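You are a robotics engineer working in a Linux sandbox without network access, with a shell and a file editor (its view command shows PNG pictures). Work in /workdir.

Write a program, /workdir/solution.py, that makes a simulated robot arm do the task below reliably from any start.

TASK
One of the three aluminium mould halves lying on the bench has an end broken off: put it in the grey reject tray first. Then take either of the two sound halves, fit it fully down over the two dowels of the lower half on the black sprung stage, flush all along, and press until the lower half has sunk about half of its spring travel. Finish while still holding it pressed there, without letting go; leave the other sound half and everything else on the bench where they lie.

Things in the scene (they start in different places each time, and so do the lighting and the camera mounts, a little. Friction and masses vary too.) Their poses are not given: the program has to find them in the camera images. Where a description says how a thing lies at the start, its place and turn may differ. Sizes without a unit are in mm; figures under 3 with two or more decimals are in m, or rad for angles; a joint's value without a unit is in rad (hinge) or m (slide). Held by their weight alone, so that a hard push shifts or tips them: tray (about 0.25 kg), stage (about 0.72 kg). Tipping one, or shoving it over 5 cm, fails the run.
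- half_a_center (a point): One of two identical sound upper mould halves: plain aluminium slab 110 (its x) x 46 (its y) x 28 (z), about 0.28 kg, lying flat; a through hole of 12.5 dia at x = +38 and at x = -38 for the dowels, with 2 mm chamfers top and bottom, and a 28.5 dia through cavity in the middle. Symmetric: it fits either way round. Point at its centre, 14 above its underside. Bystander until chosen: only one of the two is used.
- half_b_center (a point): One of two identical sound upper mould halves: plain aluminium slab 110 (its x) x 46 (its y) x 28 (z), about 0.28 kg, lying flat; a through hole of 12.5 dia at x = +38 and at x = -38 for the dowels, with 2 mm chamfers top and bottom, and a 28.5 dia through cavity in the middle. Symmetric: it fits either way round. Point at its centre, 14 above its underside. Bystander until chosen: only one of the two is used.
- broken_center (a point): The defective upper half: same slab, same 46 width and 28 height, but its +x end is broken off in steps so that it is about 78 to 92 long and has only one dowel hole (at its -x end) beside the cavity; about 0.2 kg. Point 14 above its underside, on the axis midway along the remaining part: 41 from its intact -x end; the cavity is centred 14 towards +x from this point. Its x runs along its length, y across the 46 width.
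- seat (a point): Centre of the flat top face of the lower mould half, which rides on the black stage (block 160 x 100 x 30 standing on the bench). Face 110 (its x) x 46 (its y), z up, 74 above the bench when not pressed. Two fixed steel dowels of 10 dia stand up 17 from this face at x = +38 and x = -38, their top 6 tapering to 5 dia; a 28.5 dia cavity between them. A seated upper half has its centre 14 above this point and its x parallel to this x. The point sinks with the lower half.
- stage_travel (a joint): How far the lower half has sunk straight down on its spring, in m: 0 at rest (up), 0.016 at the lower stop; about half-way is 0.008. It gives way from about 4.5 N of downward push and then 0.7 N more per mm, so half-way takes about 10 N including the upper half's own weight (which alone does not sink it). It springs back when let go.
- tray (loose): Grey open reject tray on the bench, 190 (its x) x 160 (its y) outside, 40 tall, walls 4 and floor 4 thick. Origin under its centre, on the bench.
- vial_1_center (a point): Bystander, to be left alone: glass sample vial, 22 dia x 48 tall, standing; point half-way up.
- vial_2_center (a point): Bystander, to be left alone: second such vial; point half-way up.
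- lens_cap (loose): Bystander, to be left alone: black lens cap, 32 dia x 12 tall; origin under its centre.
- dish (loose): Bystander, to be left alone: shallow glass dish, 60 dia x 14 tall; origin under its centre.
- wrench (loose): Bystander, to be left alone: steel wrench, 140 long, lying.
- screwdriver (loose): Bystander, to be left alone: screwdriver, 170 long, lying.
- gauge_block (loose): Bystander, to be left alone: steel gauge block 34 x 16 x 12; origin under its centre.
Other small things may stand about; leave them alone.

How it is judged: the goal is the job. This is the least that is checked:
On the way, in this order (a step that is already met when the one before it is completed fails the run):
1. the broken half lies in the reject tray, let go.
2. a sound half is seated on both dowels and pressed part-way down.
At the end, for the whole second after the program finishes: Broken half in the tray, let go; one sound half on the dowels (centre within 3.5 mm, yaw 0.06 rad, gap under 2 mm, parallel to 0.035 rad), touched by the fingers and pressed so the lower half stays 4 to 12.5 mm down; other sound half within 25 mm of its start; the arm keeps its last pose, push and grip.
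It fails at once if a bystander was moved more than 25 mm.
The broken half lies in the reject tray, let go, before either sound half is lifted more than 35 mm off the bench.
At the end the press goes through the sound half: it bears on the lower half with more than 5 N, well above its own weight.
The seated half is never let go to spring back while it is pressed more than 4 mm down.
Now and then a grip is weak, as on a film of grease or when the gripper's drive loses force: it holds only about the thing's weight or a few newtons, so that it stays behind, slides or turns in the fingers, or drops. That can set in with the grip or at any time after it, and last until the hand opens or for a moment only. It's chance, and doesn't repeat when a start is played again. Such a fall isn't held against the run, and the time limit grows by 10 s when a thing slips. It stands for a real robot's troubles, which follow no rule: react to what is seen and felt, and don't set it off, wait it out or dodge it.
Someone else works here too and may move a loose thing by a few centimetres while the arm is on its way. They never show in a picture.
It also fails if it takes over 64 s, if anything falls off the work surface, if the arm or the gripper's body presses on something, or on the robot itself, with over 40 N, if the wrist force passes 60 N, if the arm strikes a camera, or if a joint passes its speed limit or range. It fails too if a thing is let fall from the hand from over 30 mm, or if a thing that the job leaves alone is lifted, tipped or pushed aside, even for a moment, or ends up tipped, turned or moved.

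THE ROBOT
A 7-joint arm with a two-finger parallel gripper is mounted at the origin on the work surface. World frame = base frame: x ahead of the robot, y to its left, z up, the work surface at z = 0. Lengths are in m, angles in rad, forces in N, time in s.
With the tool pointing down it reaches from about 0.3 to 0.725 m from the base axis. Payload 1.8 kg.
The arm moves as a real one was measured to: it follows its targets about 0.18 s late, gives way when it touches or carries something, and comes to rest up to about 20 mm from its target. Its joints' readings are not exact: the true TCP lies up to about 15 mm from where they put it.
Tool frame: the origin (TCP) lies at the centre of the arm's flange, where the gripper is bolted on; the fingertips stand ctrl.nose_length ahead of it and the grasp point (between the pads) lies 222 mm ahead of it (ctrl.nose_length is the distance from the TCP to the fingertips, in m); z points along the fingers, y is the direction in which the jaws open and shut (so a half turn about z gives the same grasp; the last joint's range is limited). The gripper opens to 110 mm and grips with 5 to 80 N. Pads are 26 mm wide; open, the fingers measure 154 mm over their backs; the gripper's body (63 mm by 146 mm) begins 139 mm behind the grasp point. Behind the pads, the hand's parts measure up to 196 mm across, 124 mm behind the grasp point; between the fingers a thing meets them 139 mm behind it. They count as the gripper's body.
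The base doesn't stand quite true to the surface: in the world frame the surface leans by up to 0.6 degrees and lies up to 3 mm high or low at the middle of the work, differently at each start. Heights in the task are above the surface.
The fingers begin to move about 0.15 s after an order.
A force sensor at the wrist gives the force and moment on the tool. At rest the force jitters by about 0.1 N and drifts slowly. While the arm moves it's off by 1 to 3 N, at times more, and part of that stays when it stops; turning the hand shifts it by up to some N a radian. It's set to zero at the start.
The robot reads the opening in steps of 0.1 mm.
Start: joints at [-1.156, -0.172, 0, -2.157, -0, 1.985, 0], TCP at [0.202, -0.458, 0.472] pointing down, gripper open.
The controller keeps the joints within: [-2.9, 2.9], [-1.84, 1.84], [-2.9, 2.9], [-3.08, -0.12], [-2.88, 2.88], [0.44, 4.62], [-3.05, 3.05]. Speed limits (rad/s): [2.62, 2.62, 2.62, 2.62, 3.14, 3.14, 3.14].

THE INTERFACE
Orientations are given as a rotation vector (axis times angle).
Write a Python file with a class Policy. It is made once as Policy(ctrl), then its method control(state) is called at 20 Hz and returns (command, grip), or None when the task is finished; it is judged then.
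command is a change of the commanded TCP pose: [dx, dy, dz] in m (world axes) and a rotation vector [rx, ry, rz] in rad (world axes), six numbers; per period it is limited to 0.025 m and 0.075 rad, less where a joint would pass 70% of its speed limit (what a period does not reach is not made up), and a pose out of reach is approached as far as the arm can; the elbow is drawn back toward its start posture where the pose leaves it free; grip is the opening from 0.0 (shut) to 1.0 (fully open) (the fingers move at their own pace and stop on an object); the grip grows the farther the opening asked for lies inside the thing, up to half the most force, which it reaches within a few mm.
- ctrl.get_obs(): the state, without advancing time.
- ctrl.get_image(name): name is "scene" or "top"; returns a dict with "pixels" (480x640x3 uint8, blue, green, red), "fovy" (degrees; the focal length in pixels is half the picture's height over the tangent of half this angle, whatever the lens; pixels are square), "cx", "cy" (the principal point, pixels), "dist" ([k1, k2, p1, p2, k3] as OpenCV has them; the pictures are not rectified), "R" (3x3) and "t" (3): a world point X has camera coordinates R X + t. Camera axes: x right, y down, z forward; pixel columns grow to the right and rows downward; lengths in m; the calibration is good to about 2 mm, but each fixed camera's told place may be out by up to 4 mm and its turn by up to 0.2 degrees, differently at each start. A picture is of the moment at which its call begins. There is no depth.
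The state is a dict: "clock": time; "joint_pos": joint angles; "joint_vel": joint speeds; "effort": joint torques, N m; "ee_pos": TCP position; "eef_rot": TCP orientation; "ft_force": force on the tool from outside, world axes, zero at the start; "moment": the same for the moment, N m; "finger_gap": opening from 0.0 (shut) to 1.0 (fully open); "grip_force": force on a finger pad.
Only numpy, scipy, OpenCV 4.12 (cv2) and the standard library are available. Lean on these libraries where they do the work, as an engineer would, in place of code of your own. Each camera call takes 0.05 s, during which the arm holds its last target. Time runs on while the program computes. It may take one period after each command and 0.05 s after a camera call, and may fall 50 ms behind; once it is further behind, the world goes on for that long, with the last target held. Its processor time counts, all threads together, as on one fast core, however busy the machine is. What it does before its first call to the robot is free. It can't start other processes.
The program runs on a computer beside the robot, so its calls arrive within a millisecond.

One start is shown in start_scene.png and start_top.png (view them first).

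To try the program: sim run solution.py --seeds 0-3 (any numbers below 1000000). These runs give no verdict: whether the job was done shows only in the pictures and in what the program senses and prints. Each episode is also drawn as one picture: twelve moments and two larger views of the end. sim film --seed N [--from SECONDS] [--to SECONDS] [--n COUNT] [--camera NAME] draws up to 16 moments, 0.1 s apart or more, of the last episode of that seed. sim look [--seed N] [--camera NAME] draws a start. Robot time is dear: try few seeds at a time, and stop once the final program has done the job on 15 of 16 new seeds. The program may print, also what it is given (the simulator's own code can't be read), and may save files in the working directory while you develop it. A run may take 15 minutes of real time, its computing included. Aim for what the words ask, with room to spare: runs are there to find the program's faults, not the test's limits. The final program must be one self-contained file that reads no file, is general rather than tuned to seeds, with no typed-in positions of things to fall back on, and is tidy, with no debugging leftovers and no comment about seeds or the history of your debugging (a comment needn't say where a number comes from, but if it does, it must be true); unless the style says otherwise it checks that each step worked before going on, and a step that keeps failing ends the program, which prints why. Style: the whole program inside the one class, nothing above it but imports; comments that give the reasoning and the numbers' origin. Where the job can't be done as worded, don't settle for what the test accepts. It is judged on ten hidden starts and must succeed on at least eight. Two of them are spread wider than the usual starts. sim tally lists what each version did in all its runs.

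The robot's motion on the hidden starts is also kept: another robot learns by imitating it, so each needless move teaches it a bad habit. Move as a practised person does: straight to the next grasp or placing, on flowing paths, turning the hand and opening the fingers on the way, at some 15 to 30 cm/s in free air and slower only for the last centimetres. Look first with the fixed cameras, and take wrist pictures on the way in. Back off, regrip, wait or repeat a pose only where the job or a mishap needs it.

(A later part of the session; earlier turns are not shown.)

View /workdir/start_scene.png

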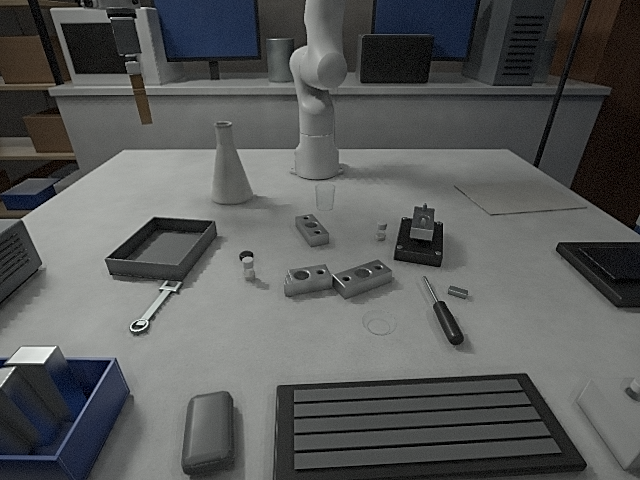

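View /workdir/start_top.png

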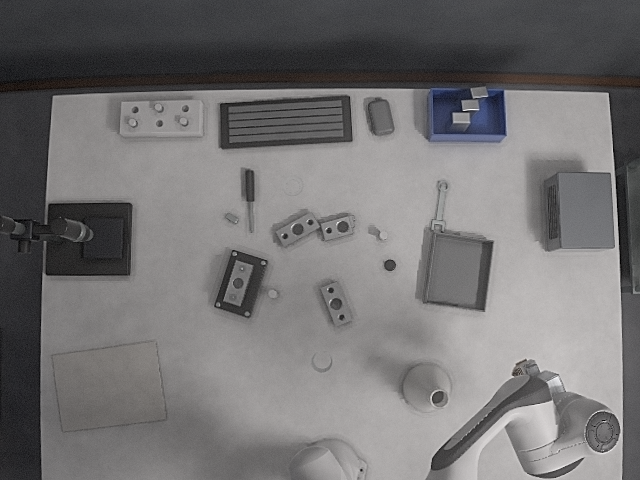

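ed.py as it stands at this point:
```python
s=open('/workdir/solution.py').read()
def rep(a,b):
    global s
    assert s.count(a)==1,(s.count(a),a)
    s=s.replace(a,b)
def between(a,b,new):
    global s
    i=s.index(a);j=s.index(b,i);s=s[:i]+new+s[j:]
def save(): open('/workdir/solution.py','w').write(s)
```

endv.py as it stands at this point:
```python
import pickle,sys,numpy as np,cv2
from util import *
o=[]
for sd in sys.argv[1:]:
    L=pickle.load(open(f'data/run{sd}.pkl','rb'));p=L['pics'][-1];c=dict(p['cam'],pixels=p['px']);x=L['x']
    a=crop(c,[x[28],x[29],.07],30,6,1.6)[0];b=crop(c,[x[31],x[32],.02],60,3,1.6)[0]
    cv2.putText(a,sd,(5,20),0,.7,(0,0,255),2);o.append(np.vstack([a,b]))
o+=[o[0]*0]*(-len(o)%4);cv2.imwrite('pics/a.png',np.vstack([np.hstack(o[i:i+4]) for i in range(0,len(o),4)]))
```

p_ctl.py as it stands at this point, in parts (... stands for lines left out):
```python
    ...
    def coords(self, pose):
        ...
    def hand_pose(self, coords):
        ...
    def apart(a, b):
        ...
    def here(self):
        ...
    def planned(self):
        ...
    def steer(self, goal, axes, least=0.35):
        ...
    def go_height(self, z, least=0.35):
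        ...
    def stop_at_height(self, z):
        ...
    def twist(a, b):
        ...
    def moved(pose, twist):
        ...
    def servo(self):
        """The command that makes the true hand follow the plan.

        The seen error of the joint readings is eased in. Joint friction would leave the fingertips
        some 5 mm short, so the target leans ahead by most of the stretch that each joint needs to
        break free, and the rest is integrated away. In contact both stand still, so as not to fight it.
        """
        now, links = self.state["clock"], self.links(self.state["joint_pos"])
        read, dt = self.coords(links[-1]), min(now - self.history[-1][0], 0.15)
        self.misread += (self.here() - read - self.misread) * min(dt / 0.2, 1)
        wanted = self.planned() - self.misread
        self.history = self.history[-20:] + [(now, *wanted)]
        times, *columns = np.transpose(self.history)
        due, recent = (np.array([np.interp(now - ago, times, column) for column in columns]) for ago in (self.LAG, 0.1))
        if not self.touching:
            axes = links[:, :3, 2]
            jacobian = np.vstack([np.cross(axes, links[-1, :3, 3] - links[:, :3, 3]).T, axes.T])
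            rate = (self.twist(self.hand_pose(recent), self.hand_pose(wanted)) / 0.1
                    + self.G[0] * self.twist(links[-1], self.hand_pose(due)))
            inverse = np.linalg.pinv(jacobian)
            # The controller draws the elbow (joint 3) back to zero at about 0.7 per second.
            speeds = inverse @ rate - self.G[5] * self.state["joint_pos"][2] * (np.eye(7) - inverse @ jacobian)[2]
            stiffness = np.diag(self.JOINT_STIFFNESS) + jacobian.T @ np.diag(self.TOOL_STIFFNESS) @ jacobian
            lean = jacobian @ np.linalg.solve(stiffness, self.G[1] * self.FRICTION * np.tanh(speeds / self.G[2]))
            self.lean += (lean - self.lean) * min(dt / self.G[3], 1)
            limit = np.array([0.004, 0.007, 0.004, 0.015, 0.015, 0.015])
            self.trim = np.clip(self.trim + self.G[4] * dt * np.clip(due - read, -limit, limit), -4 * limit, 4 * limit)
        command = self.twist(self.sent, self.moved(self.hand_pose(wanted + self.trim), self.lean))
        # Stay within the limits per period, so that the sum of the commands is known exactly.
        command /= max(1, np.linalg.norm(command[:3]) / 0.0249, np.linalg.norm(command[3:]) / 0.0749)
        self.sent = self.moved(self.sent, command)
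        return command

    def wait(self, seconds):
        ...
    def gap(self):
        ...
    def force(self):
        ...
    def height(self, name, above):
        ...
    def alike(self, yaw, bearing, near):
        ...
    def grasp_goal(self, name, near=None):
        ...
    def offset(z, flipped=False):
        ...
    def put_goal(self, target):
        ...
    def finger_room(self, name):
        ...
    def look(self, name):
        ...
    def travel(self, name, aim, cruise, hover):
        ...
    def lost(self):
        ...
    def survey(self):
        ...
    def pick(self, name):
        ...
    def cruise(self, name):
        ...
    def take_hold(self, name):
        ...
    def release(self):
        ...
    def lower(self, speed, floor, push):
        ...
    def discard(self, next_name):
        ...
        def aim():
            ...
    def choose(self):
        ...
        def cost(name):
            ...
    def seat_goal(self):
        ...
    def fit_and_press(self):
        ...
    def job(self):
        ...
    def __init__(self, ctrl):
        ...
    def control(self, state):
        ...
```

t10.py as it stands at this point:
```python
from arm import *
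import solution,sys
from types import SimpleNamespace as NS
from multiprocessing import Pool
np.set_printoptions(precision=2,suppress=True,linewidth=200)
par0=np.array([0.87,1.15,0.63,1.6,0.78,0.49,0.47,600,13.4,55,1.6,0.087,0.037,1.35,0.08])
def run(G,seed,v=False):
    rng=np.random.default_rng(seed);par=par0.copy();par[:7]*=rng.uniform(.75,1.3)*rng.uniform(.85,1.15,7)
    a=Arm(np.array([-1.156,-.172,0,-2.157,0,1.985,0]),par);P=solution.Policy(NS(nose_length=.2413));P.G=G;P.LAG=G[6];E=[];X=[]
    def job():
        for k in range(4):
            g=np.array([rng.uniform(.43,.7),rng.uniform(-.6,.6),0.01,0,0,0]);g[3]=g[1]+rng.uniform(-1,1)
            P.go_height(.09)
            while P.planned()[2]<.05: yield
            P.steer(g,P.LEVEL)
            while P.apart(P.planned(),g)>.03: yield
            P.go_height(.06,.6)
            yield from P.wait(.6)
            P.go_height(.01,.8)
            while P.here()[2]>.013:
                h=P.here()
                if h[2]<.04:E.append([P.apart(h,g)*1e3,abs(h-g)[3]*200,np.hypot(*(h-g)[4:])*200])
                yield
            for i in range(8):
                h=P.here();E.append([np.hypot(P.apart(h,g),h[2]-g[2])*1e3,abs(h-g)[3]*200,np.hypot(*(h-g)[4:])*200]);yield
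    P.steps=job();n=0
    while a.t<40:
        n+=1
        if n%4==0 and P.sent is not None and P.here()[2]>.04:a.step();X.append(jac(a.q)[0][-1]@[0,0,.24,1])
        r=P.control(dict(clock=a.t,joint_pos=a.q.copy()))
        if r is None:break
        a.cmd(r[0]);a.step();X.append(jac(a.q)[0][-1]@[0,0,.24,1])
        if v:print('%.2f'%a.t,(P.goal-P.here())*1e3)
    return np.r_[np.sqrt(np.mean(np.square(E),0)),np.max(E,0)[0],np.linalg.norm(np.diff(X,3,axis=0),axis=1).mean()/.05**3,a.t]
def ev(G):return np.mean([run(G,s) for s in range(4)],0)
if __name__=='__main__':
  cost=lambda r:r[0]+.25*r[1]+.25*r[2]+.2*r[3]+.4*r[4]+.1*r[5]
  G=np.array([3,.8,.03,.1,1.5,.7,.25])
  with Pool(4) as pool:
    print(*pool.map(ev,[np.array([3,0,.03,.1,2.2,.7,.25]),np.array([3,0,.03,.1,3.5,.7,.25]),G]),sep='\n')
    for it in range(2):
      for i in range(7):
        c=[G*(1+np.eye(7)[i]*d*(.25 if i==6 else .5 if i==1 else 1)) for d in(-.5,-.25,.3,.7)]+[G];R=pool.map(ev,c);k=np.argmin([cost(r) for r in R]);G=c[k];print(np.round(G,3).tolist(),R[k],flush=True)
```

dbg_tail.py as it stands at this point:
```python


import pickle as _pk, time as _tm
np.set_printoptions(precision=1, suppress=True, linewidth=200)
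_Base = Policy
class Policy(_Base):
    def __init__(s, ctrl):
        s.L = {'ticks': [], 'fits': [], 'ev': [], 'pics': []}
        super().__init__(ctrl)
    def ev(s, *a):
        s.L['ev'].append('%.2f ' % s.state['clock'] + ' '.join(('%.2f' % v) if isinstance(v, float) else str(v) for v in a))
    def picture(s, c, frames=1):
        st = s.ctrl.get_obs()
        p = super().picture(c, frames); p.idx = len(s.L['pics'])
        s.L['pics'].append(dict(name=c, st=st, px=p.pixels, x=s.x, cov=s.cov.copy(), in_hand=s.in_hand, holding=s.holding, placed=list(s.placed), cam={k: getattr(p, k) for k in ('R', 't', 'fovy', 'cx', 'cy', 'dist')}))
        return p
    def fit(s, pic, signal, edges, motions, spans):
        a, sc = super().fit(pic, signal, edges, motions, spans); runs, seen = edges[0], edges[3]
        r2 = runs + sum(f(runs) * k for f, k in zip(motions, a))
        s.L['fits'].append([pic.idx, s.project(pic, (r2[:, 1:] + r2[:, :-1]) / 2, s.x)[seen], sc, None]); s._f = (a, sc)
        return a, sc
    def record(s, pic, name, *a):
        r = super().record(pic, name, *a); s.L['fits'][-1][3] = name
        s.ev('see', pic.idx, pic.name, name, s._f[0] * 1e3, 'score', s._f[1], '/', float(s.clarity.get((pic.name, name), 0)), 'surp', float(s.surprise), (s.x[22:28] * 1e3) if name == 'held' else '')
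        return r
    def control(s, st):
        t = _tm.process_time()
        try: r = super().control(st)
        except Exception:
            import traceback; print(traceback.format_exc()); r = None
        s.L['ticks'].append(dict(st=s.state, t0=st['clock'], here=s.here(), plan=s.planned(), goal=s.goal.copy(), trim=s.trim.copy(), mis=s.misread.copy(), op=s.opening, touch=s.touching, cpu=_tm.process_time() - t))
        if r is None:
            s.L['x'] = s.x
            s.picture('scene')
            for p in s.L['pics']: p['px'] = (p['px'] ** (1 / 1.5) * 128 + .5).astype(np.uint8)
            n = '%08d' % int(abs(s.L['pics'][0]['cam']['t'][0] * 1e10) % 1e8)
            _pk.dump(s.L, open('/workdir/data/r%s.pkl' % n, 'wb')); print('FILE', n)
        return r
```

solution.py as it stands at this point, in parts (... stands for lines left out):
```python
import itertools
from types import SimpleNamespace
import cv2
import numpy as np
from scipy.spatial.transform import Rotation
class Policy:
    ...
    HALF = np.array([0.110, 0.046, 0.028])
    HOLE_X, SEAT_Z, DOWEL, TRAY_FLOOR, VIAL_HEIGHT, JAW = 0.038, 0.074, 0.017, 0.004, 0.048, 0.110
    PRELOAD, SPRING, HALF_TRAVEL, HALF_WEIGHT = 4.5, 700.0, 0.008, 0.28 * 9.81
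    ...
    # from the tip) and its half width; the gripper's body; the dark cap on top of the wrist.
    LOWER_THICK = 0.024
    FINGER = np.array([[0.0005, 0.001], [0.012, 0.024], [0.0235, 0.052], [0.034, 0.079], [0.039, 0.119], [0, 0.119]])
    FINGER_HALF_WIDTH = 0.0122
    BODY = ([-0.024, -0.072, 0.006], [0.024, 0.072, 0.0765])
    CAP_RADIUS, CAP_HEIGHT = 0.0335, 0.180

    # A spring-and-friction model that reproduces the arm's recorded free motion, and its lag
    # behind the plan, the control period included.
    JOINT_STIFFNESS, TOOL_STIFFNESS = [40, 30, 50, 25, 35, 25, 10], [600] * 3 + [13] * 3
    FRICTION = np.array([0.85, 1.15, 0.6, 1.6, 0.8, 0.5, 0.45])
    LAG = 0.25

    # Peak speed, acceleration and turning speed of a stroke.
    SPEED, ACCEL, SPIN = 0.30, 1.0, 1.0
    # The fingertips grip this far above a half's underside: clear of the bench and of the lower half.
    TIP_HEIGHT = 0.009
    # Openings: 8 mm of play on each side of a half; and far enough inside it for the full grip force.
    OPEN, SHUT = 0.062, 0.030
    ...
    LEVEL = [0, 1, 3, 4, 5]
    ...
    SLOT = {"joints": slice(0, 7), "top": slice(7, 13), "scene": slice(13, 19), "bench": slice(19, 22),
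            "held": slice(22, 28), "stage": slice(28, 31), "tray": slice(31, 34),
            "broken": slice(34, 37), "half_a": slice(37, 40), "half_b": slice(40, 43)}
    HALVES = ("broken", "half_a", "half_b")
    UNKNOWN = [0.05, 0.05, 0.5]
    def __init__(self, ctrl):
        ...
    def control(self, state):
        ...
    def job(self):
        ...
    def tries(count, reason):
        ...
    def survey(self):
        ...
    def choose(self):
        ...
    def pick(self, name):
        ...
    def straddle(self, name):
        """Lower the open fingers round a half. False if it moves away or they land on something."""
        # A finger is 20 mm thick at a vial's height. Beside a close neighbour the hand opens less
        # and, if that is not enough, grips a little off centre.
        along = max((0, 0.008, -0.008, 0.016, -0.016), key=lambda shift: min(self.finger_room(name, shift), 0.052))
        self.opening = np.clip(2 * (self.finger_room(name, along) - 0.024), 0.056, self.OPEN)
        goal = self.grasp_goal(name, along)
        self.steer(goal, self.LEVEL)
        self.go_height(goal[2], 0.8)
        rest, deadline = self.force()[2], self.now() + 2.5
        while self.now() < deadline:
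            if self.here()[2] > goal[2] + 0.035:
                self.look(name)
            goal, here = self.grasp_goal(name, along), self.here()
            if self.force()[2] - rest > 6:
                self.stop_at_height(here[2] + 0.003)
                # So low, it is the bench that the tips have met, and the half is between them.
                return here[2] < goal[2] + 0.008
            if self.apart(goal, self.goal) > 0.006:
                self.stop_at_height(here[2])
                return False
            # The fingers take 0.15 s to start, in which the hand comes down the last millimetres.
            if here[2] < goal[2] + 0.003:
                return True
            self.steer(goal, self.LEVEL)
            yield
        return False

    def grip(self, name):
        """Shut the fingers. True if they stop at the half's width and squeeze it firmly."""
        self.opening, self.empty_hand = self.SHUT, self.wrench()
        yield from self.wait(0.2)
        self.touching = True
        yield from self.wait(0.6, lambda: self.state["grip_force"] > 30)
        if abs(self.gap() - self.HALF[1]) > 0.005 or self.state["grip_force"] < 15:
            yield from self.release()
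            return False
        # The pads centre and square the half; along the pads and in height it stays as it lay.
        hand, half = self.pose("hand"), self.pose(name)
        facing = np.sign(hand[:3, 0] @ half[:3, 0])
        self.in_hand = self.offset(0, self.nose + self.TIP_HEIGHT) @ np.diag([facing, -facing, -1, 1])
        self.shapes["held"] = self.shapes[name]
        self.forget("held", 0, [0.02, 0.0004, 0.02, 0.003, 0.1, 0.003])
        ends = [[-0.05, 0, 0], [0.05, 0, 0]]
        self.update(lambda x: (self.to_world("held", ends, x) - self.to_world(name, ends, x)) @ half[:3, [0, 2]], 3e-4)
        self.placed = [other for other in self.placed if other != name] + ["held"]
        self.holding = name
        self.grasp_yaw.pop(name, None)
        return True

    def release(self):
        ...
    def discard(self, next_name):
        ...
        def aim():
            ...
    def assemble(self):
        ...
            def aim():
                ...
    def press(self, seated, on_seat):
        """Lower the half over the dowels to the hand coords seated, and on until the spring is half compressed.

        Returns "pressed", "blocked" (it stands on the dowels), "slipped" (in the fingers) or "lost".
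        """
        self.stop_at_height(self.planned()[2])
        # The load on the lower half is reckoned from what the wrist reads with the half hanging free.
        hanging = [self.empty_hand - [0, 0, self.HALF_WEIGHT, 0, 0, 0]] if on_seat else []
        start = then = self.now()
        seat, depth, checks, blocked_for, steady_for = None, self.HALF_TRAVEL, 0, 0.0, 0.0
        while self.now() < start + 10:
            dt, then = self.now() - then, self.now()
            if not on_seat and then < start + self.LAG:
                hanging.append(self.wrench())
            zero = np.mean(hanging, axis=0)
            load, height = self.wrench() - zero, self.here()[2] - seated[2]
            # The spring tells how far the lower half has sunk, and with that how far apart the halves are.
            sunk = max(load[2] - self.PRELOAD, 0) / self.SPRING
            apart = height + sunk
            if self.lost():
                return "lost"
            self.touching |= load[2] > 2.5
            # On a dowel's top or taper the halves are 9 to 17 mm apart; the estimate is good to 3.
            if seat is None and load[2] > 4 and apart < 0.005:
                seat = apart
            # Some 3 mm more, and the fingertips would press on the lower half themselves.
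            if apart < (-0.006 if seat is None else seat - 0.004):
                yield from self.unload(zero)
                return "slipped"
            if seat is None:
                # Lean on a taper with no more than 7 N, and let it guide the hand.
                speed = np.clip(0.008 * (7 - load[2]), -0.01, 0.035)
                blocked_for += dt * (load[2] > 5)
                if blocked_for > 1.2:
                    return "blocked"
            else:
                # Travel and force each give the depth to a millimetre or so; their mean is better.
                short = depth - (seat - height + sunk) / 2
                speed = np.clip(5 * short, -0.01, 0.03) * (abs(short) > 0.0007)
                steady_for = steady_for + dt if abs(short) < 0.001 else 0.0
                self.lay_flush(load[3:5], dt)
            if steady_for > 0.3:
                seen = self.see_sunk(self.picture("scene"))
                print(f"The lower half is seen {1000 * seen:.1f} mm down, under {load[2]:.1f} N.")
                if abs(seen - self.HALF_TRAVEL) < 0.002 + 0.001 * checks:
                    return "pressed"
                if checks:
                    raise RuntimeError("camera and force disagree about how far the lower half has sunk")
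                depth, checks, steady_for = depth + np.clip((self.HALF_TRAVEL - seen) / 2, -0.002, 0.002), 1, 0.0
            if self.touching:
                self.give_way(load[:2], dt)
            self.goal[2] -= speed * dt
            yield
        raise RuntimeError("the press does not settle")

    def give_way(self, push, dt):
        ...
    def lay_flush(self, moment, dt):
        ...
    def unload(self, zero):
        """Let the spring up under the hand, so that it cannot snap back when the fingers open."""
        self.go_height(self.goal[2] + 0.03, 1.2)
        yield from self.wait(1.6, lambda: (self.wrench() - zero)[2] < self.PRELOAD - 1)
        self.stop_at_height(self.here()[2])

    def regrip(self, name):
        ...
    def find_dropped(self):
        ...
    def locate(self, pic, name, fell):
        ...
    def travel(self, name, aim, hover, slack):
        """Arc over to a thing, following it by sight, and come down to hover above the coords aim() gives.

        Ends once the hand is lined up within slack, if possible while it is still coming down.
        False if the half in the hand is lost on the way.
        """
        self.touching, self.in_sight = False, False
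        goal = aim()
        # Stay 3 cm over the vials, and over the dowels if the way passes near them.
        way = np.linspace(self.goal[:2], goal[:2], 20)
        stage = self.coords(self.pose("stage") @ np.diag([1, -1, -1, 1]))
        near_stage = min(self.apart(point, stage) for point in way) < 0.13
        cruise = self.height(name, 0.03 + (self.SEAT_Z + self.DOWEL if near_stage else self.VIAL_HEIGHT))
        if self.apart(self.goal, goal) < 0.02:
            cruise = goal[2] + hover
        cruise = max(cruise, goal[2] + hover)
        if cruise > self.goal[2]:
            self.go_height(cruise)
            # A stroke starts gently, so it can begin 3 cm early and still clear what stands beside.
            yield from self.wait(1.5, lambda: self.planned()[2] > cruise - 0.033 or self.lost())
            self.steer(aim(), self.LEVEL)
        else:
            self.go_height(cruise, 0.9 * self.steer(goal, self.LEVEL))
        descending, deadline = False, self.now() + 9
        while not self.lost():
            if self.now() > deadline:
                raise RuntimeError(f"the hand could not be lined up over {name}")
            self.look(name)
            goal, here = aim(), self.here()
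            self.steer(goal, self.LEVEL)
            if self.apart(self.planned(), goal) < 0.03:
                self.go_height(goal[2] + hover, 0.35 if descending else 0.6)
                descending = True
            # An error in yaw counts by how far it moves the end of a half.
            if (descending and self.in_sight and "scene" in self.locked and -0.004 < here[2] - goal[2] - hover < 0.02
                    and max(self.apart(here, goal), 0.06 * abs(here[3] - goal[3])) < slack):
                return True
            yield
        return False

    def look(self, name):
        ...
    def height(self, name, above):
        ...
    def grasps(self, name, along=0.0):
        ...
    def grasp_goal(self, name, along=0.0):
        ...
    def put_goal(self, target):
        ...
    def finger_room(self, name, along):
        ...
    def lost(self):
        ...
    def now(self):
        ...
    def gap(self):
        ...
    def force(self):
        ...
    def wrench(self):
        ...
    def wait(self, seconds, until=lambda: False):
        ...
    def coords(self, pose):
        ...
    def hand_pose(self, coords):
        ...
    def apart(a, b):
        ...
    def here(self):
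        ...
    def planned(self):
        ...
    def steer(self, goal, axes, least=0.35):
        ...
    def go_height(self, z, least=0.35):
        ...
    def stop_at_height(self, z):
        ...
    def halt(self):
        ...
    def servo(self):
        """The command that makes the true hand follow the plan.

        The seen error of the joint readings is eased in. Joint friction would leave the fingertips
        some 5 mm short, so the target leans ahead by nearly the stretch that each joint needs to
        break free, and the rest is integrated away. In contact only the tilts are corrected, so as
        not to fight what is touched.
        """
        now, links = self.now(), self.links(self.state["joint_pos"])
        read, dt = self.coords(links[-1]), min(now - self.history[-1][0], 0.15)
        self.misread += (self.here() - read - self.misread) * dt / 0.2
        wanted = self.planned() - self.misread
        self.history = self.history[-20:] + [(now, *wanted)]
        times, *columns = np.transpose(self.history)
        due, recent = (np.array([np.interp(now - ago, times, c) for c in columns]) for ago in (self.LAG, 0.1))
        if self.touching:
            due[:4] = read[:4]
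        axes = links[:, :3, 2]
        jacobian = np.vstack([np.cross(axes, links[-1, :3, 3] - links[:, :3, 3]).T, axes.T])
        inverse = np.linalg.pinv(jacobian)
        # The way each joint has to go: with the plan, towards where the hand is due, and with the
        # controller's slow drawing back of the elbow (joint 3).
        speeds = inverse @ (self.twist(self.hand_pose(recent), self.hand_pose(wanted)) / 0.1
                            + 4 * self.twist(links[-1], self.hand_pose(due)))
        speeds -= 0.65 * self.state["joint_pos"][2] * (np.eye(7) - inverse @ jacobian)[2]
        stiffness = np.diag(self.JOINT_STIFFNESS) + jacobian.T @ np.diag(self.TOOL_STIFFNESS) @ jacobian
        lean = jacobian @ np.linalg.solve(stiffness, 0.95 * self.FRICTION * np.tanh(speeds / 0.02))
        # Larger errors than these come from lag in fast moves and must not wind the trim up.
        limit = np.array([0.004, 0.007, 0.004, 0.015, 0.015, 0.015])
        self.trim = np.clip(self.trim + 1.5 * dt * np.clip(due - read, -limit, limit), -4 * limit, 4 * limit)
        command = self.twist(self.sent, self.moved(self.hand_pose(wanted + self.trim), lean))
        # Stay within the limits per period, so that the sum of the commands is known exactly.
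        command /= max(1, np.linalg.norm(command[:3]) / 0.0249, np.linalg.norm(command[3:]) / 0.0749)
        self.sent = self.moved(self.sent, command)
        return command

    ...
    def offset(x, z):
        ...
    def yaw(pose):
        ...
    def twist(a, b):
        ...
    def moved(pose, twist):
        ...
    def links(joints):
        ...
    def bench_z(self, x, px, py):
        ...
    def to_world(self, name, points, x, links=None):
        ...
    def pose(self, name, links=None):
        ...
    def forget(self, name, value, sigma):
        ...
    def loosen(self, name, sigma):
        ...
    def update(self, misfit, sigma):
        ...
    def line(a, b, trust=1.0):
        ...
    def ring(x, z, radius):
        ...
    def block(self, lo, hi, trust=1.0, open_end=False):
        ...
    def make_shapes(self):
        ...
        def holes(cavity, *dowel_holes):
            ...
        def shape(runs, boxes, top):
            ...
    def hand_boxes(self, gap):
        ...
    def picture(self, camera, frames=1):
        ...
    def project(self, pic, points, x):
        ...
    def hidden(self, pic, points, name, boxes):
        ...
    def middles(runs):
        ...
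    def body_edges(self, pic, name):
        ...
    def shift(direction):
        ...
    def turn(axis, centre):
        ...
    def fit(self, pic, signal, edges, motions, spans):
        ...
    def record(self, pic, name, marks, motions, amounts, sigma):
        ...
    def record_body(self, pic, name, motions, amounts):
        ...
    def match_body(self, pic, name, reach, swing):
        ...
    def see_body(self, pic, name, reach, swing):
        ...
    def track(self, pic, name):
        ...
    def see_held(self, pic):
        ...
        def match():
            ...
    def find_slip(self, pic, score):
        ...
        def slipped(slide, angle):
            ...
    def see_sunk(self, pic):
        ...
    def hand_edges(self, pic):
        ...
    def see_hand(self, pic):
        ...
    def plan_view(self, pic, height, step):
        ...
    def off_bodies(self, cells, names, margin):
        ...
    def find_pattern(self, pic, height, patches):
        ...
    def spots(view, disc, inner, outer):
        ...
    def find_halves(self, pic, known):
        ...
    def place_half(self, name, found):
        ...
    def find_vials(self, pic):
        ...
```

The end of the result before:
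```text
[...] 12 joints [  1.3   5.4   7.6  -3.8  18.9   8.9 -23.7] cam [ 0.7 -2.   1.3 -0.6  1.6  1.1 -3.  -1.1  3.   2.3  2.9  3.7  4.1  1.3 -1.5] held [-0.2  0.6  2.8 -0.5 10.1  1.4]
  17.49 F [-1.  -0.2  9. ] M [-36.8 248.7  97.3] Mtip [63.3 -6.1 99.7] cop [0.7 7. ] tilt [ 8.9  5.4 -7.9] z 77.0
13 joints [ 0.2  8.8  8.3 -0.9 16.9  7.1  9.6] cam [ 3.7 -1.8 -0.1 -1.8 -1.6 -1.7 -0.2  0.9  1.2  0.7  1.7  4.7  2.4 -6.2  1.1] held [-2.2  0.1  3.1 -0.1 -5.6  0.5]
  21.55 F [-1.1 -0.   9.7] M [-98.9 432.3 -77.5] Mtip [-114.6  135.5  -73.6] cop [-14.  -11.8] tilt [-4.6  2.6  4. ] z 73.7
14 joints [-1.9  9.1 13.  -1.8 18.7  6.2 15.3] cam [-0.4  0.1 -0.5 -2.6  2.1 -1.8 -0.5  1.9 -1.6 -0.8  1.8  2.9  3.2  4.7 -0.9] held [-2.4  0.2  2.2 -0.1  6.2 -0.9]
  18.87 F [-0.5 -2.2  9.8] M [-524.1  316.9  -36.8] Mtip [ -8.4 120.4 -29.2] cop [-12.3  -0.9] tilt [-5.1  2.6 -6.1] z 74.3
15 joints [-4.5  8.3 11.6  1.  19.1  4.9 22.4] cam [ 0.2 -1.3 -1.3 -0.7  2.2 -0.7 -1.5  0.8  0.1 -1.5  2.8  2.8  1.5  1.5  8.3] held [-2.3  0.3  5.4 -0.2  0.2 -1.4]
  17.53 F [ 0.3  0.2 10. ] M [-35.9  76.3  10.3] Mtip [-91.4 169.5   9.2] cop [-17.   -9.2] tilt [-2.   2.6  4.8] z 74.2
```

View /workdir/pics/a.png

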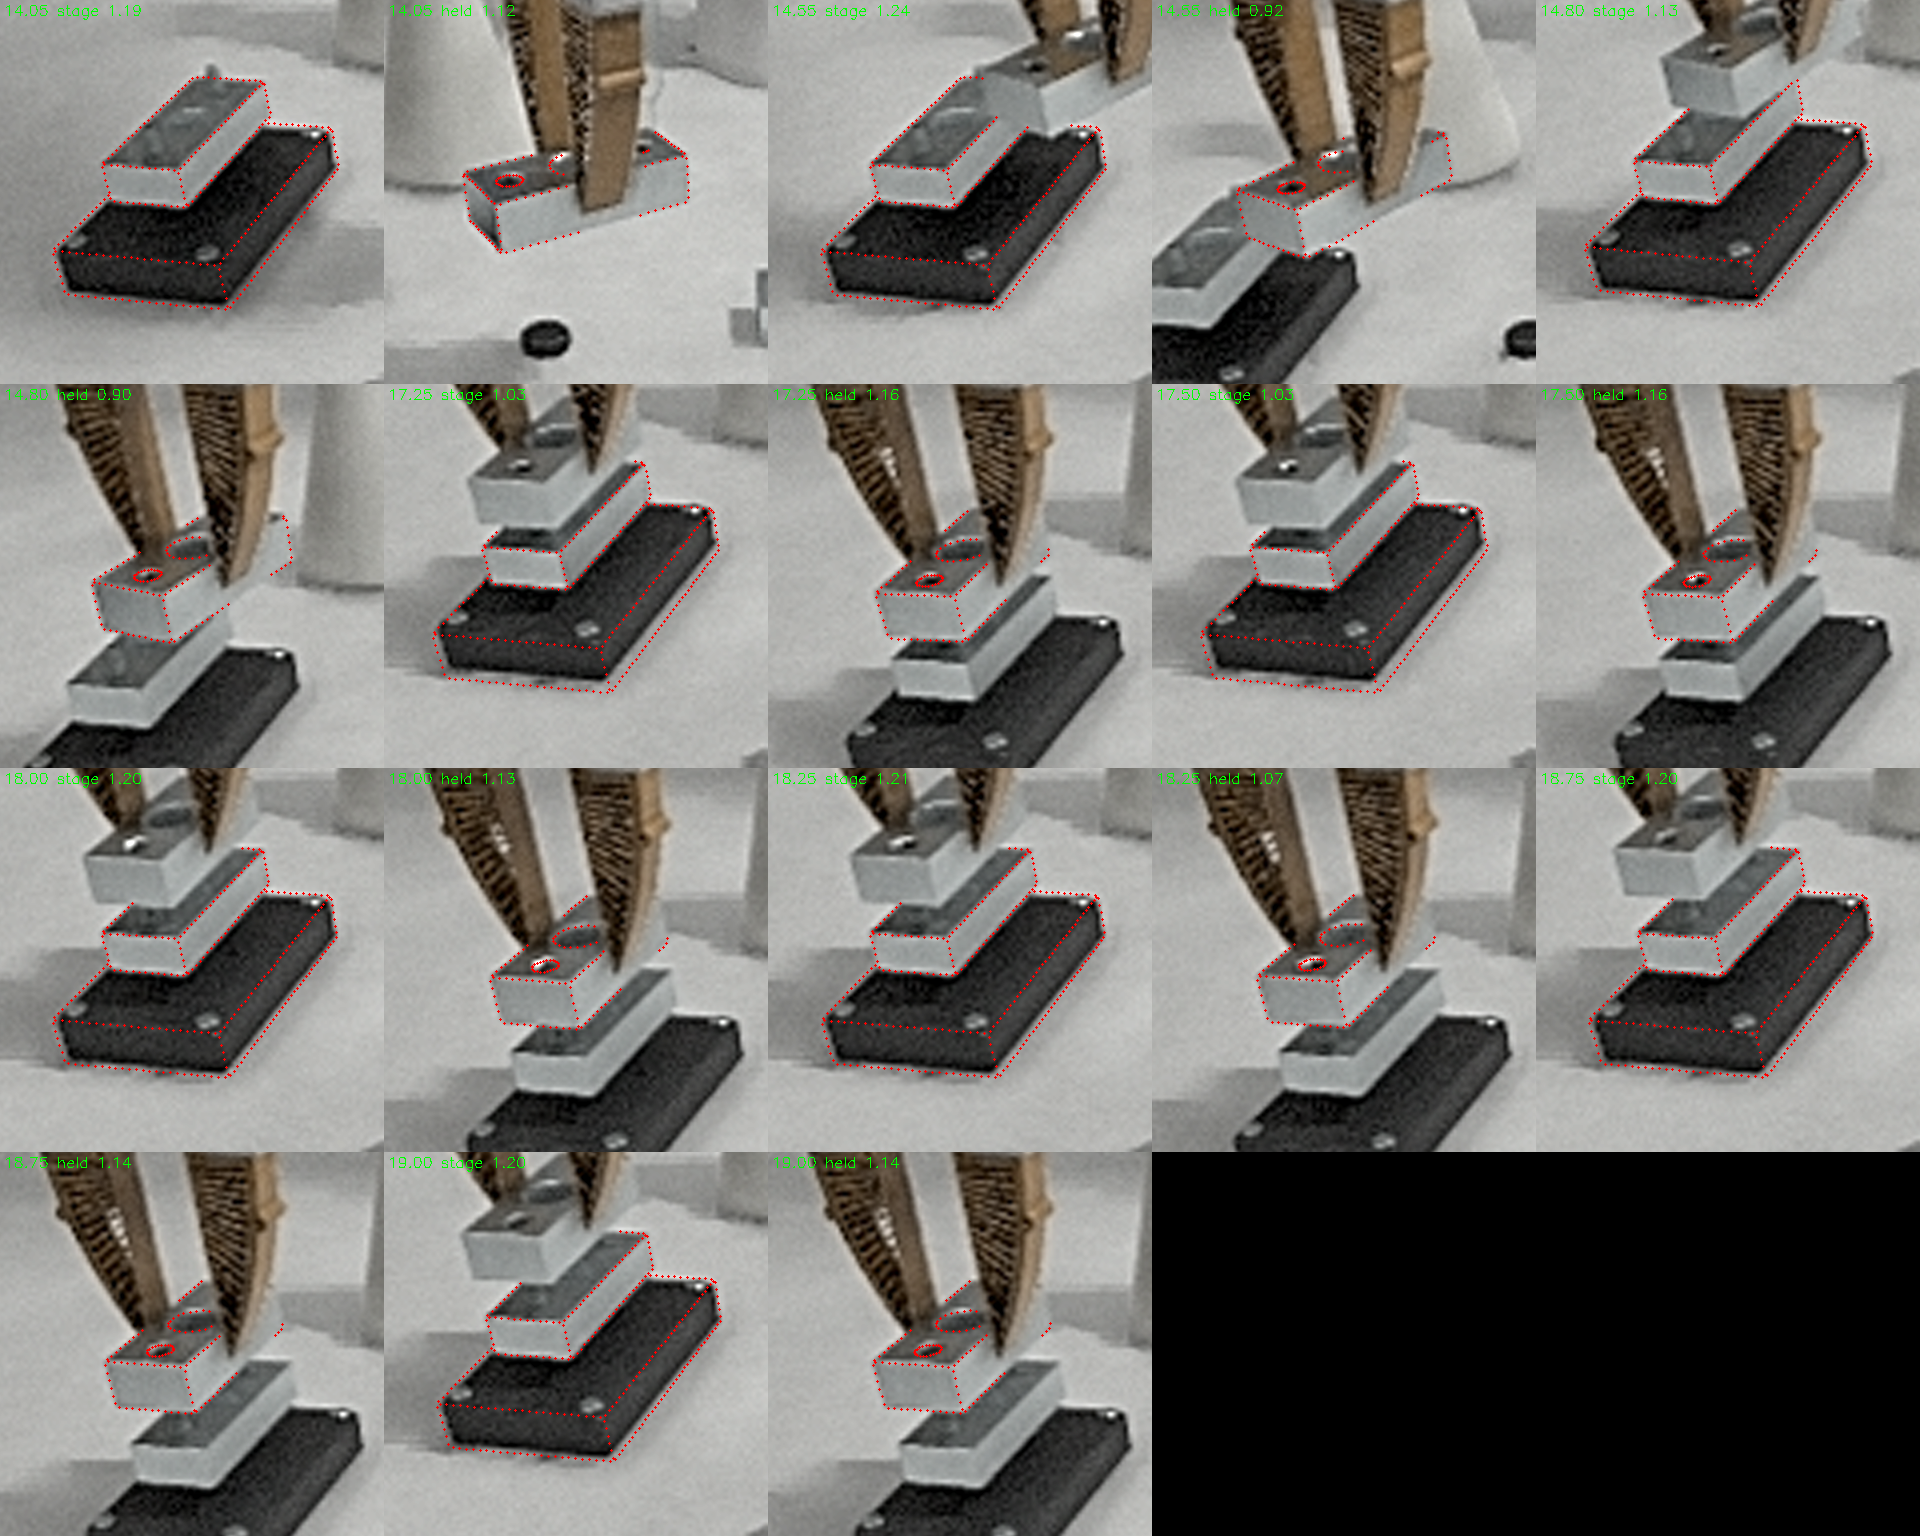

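```bash
cd /workdir; cat > t12.py <<'E'
import pickle,numpy as np,sys
np.set_printoptions(precision=1,suppress=True,linewidth=220)
A=[]
for sd in range(4,16):
    T=pickle.load(open(f'data/run{sd}.pkl','rb'))['ticks']
    t=np.array([k['st']['clock'] for k in T]);w=np.array([k['plan']-k['mis']+k['trim'] for k in T]);pl=np.array([k['plan']-k['mis'] for k in T]);h=np.array([k['here']-k['mis'] for k in T])
    ok=np.array([not k['touch'] for k in T])
    f=lambda a,d:np.array([np.interp(t-d,t,c) for c in a.T]).T
    v=(f(pl,.15)-f(pl,.35))/.2;a=(f(pl,.05)-2*f(pl,.25)+f(pl,.45))/.04
    A.append((f(w,.25)-h,v,a,ok))
e,v,a,ok=[np.concatenate(x) for x in zip(*A)]
for j in range(6):
    M=np.c_[np.ones(len(e)),v[:,j],np.tanh(v[:,j]/.02),a[:,j]][ok];c=np.linalg.lstsq(M,e[ok,j],rcond=None)[0];print(j,c*1e3,'res %.1f of %.1f'%((M@c-e[ok,j]).std()*1e3,e[ok,j].std()*1e3))
E
python3 t12.py
cat > trk.py <<'E'
import pickle,numpy as np,sys
np.set_printoptions(precision=1,suppress=True,linewidth=220)
for sd in sys.argv[1:]:
    T=pickle.load(open(f'data/run{sd}.pkl','rb'))['ticks'];o=[];e=lambda k:np.hypot((k['goal']-k['here'])[0],(k['goal']-k['here'])[1]*k['here'][0])*1e3
    m={}
    for k,p in zip(T[1:],T):
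        z=k['here'][2];held=k['st']['grip_force']>5
        if k['goal'][2]<z-.003 and not k['touch']:
            if not held and z<.05 and k['goal'][2]<.03: m.setdefault(('grasp',int(k['st']['clock']>8)),[]).append(e(k))
            if held and .085<z<.103 and k['goal'][2]>.07 and e(k)<20: m.setdefault('dowel',[]).append(e(k))
    P=np.array([[k['here'][0]*np.cos(k['here'][1]),k['here'][0]*np.sin(k['here'][1]),k['here'][2]] for k in T]);t=np.array([k['st']['clock'] for k in T]);v=np.linalg.norm(np.diff(P,axis=0),axis=1)/np.diff(t)
    print(sd,{k:round(max(v),1) for k,v in m.items()},'T %.1f'%t[-1],'vmax %.2f'%np.percentile(v,98),'still %.1f'%np.diff(t)[v<.008].sum())
E
python3 trk.py 4 5 6 7 8 9 10 11 12 13 14 15 | sed 's/np.float64//g'
```

```text
0 [ 2.3 40.2 -0.7 -3.8] res 2.0 of 2.5
1 [  0.8 -19.   -1.1   4.6] res 3.7 of 6.6
2 [ 5.4 36.4 -1.4  1. ] res 2.9 of 3.3
3 [-0.9 -0.7  0.4 -6.1] res 4.7 of 5.3
4 [ -5.4 568.7 -13.8   3.9] res 5.4 of 5.4
5 [ 1.8 86.6 -1.1  9.1] res 4.9 of 4.9
4 {('grasp', 0): (2.8), ('grasp', 1): (4.0), 'dowel': (3.7)} T 18.1 vmax 0.31 still 2.2
5 {('grasp', 0): (4.6), ('grasp', 1): (3.7), 'dowel': (2.1)} T 18.3 vmax 0.31 still 2.5
6 {('grasp', 0): (4.6), ('grasp', 1): (5.0), 'dowel': (2.8)} T 18.3 vmax 0.31 still 1.9
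7 {('grasp', 0): (2.4), ('grasp', 1): (3.9), 'dowel': (1.1)} T 18.2 vmax 0.32 still 3.2
8 {('grasp', 0): (3.5), ('grasp', 1): (4.7), 'dowel': (5.0)} T 16.5 vmax 0.32 still 1.9
9 {('grasp', 0): (2.9), ('grasp', 1): (3.7), 'dowel': (1.0)} T 19.0 vmax 0.32 still 2.6
10 {('grasp', 0): (4.8), ('grasp', 1): (5.2), 'dowel': (2.3)} T 18.6 vmax 0.31 still 3.1
11 {('grasp', 0): (4.1), ('grasp', 1): (4.1), 'dowel': (3.2)} T 14.4 vmax 0.31 still 1.9
12 {('grasp', 0): (4.1), ('grasp', 1): (4.4), 'dowel': (4.0)} T 17.7 vmax 0.32 still 2.4
13 {('grasp', 0): (3.0), ('grasp', 1): (4.3), 'dowel': (4.7)} T 21.8 vmax 0.31 still 4.9
14 {('grasp', 0): (5.1), ('grasp', 1): (3.9), 'dowel': (3.3)} T 19.1 vmax 0.32 still 3.3
15 {('grasp', 0): (3.9), ('grasp', 1): (3.7), 'dowel': (2.3)} T 17.7 vmax 0.32 still 2.7
```

```bash
cd /workdir; python3 - <<'E'
from ed import *
rep("    LAG = 0.25\n","    LAG = np.array([0.29, 0.23, 0.285, 0.25, 0.25, 0.25])\n    G = [4, .95, .02, 1.5, .65, 0.3, .2, 1, 0.1]\n")
rep("then < start + self.LAG:","then < start + self.LAG[2]:")
rep("""        due, recent = (np.array([np.interp(now - ago, times, c) for c in columns]) for ago in (self.LAG, 0.1))
""","""        due, recent = (np.array([np.interp(now - ago, times, column) for ago, column in zip(lags, columns)])
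                       for lags in (self.LAG*self.G[7], [self.G[8]] * 6))
""")
rep("self.hand_pose(wanted)) / 0.1","self.hand_pose(wanted)) / self.G[8]")
rep("+ 4 * self.twist","+ self.G[0] * self.twist");rep("speeds -= 0.65","speeds -= self.G[4]");rep("0.95 * self.FRICTION * np.tanh(speeds / 0.02)","self.G[1] * self.FRICTION * np.tanh(speeds / self.G[2])")
rep("""        self.trim = np.clip(self.trim + 1.5 * dt * np.clip(due - read, -limit, limit), -4 * limit, 4 * limit)
""","""        error = np.clip(due - read, -limit, limit)
        calm = 1 / (1 + np.square((wanted - recent) / self.G[8] / self.G[6]))
        self.trim = np.clip(self.trim + self.G[3] * dt * calm * error, -4 * limit, 4 * limit)
""")
rep("self.hand_pose(wanted + self.trim)","self.hand_pose(wanted + self.trim + self.G[5] * error)")
save()
s=open('t10.py').read()
s=s.replace("P.G=G;P.LAG=G[6];","P.G=G;a.F=np.array([0,0,-rng.uniform(2,7),0,0,0]);")
s=s[:s.index("  G=np.array([3,.8")]+'''  G=np.array([4, .95, .02, 1.5, .65, 0.3, .2, 1, 0.1])
  with Pool(4) as pool:
    print(*pool.map(ev,[np.array([4, .95, .02, 1.5, .65, 0, 99, 1, 0.1]),G]),sep='\\n')
    for it in range(2):
      for i in range(9):
        c=[G*(1+np.eye(9)[i]*d*(.25 if i==7 else .4 if i==1 else 1)) for d in(-.5,-.25,.35,.9)];R=pool.map(ev,c)
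        if it+i==0:best=ev(G)
        c.append(G);R.append(best);k=np.argmin([cost(r) for r in R]);G=c[k];best=R[k];print(np.round(G,3).tolist(),R[k],flush=True)
'''
s=s.replace("P.go_height(.06,.6)\n            yield from P.wait(.6)","P.go_height(.06,.6)\n            yield from P.wait(.45)").replace("for s in range(4)],0)","for s in range(5)],0)").replace("if h[2]<.04:","if h[2]<.05:")
open('t10.py','w').write(s)
E
OMP_NUM_THREADS=1 python3 t10.py
```

```text
[ 1.65  0.46  0.89  3.22  5.08 15.93]
[ 1.52  0.45  0.87  3.2   5.08 15.89]
[2.0, 0.95, 0.02, 1.5, 0.65, 0.3, 0.2, 1.0, 0.1] [ 1.47  0.45  0.89  3.08  4.84 15.88]
[2.0, 0.95, 0.02, 1.5, 0.65, 0.3, 0.2, 1.0, 0.1] [ 1.47  0.45  0.89  3.08  4.84 15.88]
[2.0, 0.95, 0.01, 1.5, 0.65, 0.3, 0.2, 1.0, 0.1] [ 1.44  0.35  0.77  3.19  4.89 15.88]
[2.0, 0.95, 0.01, 0.75, 0.65, 0.3, 0.2, 1.0, 0.1] [ 1.41  0.35  0.83  2.72  4.92 15.86]
[2.0, 0.95, 0.01, 0.75, 0.325, 0.3, 0.2, 1.0, 0.1] [ 1.29  0.35  0.75  2.68  4.92 15.86]
[2.0, 0.95, 0.01, 0.75, 0.325, 0.3, 0.2, 1.0, 0.1] [ 1.29  0.35  0.75  2.68  4.92 15.86]
[2.0, 0.95, 0.01, 0.75, 0.325, 0.3, 0.27, 1.0, 0.1] [ 1.29  0.36  0.75  2.67  4.92 15.86]
[2.0, 0.95, 0.01, 0.75, 0.325, 0.3, 0.27, 1.0, 0.1] [ 1.29  0.36  0.75  2.67  4.92 15.86]
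[2.0, 0.95, 0.01, 0.75, 0.325, 0.3, 0.27, 1.0, 0.19] [ 1.29  0.38  0.64  2.86  4.61 15.86]
[2.7, 0.95, 0.01, 0.75, 0.325, 0.3, 0.27, 1.0, 0.19] [ 1.27  0.37  0.65  2.74  4.66 15.86]
[2.7, 0.95, 0.01, 0.75, 0.325, 0.3, 0.27, 1.0, 0.19] [ 1.27  0.37  0.65  2.74  4.66 15.86]
[2.7, 0.95, 0.005, 0.75, 0.325, 0.3, 0.27, 1.0, 0.19] [ 1.27  0.39  0.64  2.61  4.68 15.86]
[2.7, 0.95, 0.005, 0.75, 0.325, 0.3, 0.27, 1.0, 0.19] [ 1.27  0.39  0.64  2.61  4.68 15.86]
[2.7, 0.95, 0.005, 0.75, 0.162, 0.3, 0.27, 1.0, 0.19] [ 1.24  0.4   0.63  2.56  4.68 15.86]
[2.7, 0.95, 0.005, 0.75, 0.162, 0.3, 0.27, 1.0, 0.19] [ 1.24  0.4   0.63  2.56  4.68 15.86]
[2.7, 0.95, 0.005, 0.75, 0.162, 0.3, 0.202, 1.0, 0.19] [ 1.24  0.39  0.63  2.54  4.69 15.86]
[2.7, 0.95, 0.005, 0.75, 0.162, 0.3, 0.202, 1.0, 0.19] [ 1.24  0.39  0.63  2.54  4.69 15.86]
[2.7, 0.95, 0.005, 0.75, 0.162, 0.3, 0.202, 1.0, 0.143] [ 1.18  0.38  0.67  2.44  4.83 15.86]
```

```bash
cd /workdir; python3 - <<'E'
from ed import *
rep("    G = [4, .95, .02, 1.5, .65, 0.3, .2, 1, 0.1]\n","")
rep("(self.LAG*self.G[7], [self.G[8]] * 6)","(self.LAG, [0.15] * 6)")
between("        speeds = inverse @","        command = self.twist(self.sent",'''        speeds = inverse @ (self.twist(self.hand_pose(recent), self.hand_pose(wanted)) / 0.15
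                            + 3 * self.twist(links[-1], self.hand_pose(due)))
        speeds -= 0.35 * self.state["joint_pos"][2] * (np.eye(7) - inverse @ jacobian)[2]
        stiffness = np.diag(self.JOINT_STIFFNESS) + jacobian.T @ np.diag(self.TOOL_STIFFNESS) @ jacobian
        lean = jacobian @ np.linalg.solve(stiffness, 0.95 * self.FRICTION * np.tanh(speeds / 0.012))
        # Large errors, and those of an axis that is moving fast, come from lag and must not wind the trim up.
        limit = np.array([0.004, 0.007, 0.004, 0.015, 0.015, 0.015])
        error = np.clip(due - read, -limit, limit)
        calm = 1 / (1 + np.square((wanted - recent) / 0.03))
        self.trim = np.clip(self.trim + 1.1 * dt * calm * error, -4 * limit, 4 * limit)
''')
rep("self.G[5] * error","0.3 * error")
rep("""    # A spring-and-friction model that reproduces the arm's recorded free motion, and its lag
    # behind the plan, the control period included.""","""    # A spring-and-friction model that reproduces the arm's recorded free motion, and the measured
    # lag of each of the hand's coords behind the plan. The servo's gains were tuned on this model.""")
rep("descending, deadline = False, self.now() + 9","descending, here, deadline = False, self.here(), self.now() + 9")
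rep("""            goal, here = aim(), self.here()
            self.steer(goal, self.LEVEL)
            if self.apart(self.planned()""","""            goal, before, here = aim(), here, self.here()
            self.steer(goal, self.LEVEL)
            if self.apart(self.planned()""")
between("            # An error in yaw counts","                return True",'''            # Lined up means now and a moment ahead, not swinging through; an error in yaw counts by
            # how far it moves the end of a half.
            off = max(self.apart(here, goal), self.apart(3 * here - 2 * before, goal), 0.06 * abs(here[3] - goal[3]))
            if (descending and self.in_sight and "scene" in self.locked and off < slack
                    and -0.004 < here[2] - goal[2] - hover < 0.02):
''')
rep("""                if blocked_for > 1.2:
""","""                if blocked_for > 1.0:
                    yield from self.unload(zero)
""")
rep("so that it cannot snap back when the fingers open.","so that it does not snap back.")
save()
s=open('dbg_tail.py').read()
s=s.replace("""        s.L['ticks'].append(""","""        if r is not None and FAULT: r = s.fault(r)
        s.L['ticks'].append(""").replace("_Base = Policy","_Base = Policy\nFAULT = None")
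s+='''    def fault(s, r):
        """Test rig only: imitate a failing grip by overriding the finger command."""
        if not hasattr(s, 'f'):
            s.f = FAULT[np.argmin([abs(s.L['pics'][0]['cam']['t'][0] - k) for k in KEYS])]; s.t0 = None; s.done = False; print('fault', s.f)
        who, when, val, grip, dur = s.f
        if s.done: return r
        if s.t0 is None and s.holding and s.holding.startswith(who):
            if not hasattr(s, 'th'): s.th = s.now()
            d = s.apart(s.here(), s.grasps('stage' if who == 'half' else 'tray')[0])
            if (when == 't' and s.now() - s.th >= val) or (when == 'd' and d < val) or (when == 'z' and d < .01 and s.here()[2] < val): s.t0 = s.now(); print('fault on at %.2f' % s.t0, s.here()[:3] * 1e3)
        if s.t0 is not None:
            if s.now() - s.t0 > dur or s.opening > .05: s.done = True
            else: return r[0], grip / 110
        return r
'''
open('dbg_tail.py','w').write(s)
E
cat > fault.sh <<'E'
#!/bin/bash
# fault.sh "seed:who,when,val,grip,dur" ...
cd /workdir; python3 - "$@" <<'P'
import sys,pickle
K=[];F=[]
for a in sys.argv[1:]:
    sd,f=a.split(':');f=f.split(',');K.append(float(pickle.load(open(f'data/s{sd}.pkl','rb'))['top'][0]['t'][0]));F.append((f[0],f[1],*map(float,f[2:])))
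open('dbg.py','w').write(open('solution.py').read()+open('dbg_tail.py').read().replace('FAULT = None',f'FAULT = {F}; KEYS = {K}'))
P
S=$(for a in "$@"; do echo -n "${a%%:*},"; done)
sim run dbg.py --seeds ${S%,} > run.log; awk '/^seed [0-9]*:/{s=$2; sub(":","",s)} /FILE/{print "mv data/r"$2".pkl data/run"s".pkl"}' run.log | sh; grep -v FILE run.log
E
chmod +x fault.sh; ./fault.sh 13:broken,t,0,48,0.9 8:half,t,1.3,49,0.4 12:half,z,0.09,46,9 11:broken,d,0.12,49,0.4;  python3 trk.py 8 11 12 13 | sed 's/np.float64//g'
```

```text
seed 13: ran (18.27 s, 1.02 s of it while the program computed)
  peaks (forces smoothed over 0.04 s; joint_speed as a share of its limit): {'wrist_N': 2.69, 'joint_speed': 0.4}; upsets: ['broken was moved 32 mm at 3.1 s']
  printed:
    fault ('broken', 't', 0.0, 48.0, 0.9)
    broken has moved by 32 mm.
    fault on at 5.65 [642.  -55.1   8.4]
    broken has slipped out of the fingers.
    locate scene [0.67, 0.91, 0.81, 1.11] 0.9653922415992804 [ 0.4  0.1 -3.4] 0
    broken has moved by 66 mm.
    Giving up: the hand could not be lined up over broken.
seed 8: ran (23.69 s, 1.04 s of it while the program computed)
  peaks (forces smoothed over 0.04 s; joint_speed as a share of its limit): {'wrist_N': 7.72, 'joint_speed': 0.46}; upsets: ['broken was moved 16 mm at 3.1 s']
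  printed:
    fault ('half', 't', 1.3, 49.0, 0.4)
    broken has moved by 16 mm.
    fault on at 13.73 [474.5 166.8 119.1]
    half_b has slipped out of the fingers.
    locate scene [0.38, 0.77, 0.23, 0.92] 0.8269091719374223 [ 0.5  0.1 -2.5] 0
    The lower half is seen 8.3 mm down, under 10.0 N.
seed 12: ran (21.87 s, 0.68 s of it while the program computed)
  peaks (forces smoothed over 0.04 s; joint_speed as a share of its limit): {'wrist_N': 7.11, 'joint_speed': 0.43}
  printed:
    fault ('half', 'z', 0.09, 46.0, 9.0)
    fault on at 16.82 [614.3 442.4  89. ]
    The fingers slid on the seated half; gripping it afresh.
    The lower half is seen 6.8 mm down, under 9.5 N.
seed 11: ran (15.69 s, 0.79 s of it while the program computed)
  peaks (forces smoothed over 0.04 s; joint_speed as a share of its limit): {'wrist_N': 7.51, 'joint_speed': 0.22}
  printed:
    fault ('broken', 'd', 0.12, 49.0, 0.4)
    fault on at 5.02 [ 496.8 -555.4   78.5]
    broken has slipped out of the fingers.
    locate scene [0.18, 1.7, 0.35, 1.22] 1.4100821357913311 [ 0.4 -0.4 -1. ] 0.004
    The lower half is seen 8.0 mm down, under 9.7 N.
seed 8 drawn, picture: /workdir/pics/film_38_8.png
seed 11 drawn, picture: /workdir/pics/film_38_11.png
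seed 12 drawn, picture: /workdir/pics/film_38_12.png
seed 13 drawn, picture: /workdir/pics/film_38_13.png
4 run
8 {('grasp', 0): (2.1), ('grasp', 1): (2.2), 'dowel': (2.2)} T 22.1 vmax 0.31 still 3.2
11 {('grasp', 0): (2.0), ('grasp', 1): (2.5), 'dowel': (1.6)} T 14.2 vmax 0.32 still 1.7
12 {('grasp', 0): (2.3), ('grasp', 1): (1.8), 'dowel': (1.2)} T 20.4 vmax 0.32 still 3.3
13 {('grasp', 0): (2.4)} T 16.7 vmax 0.31 still 7.6
```

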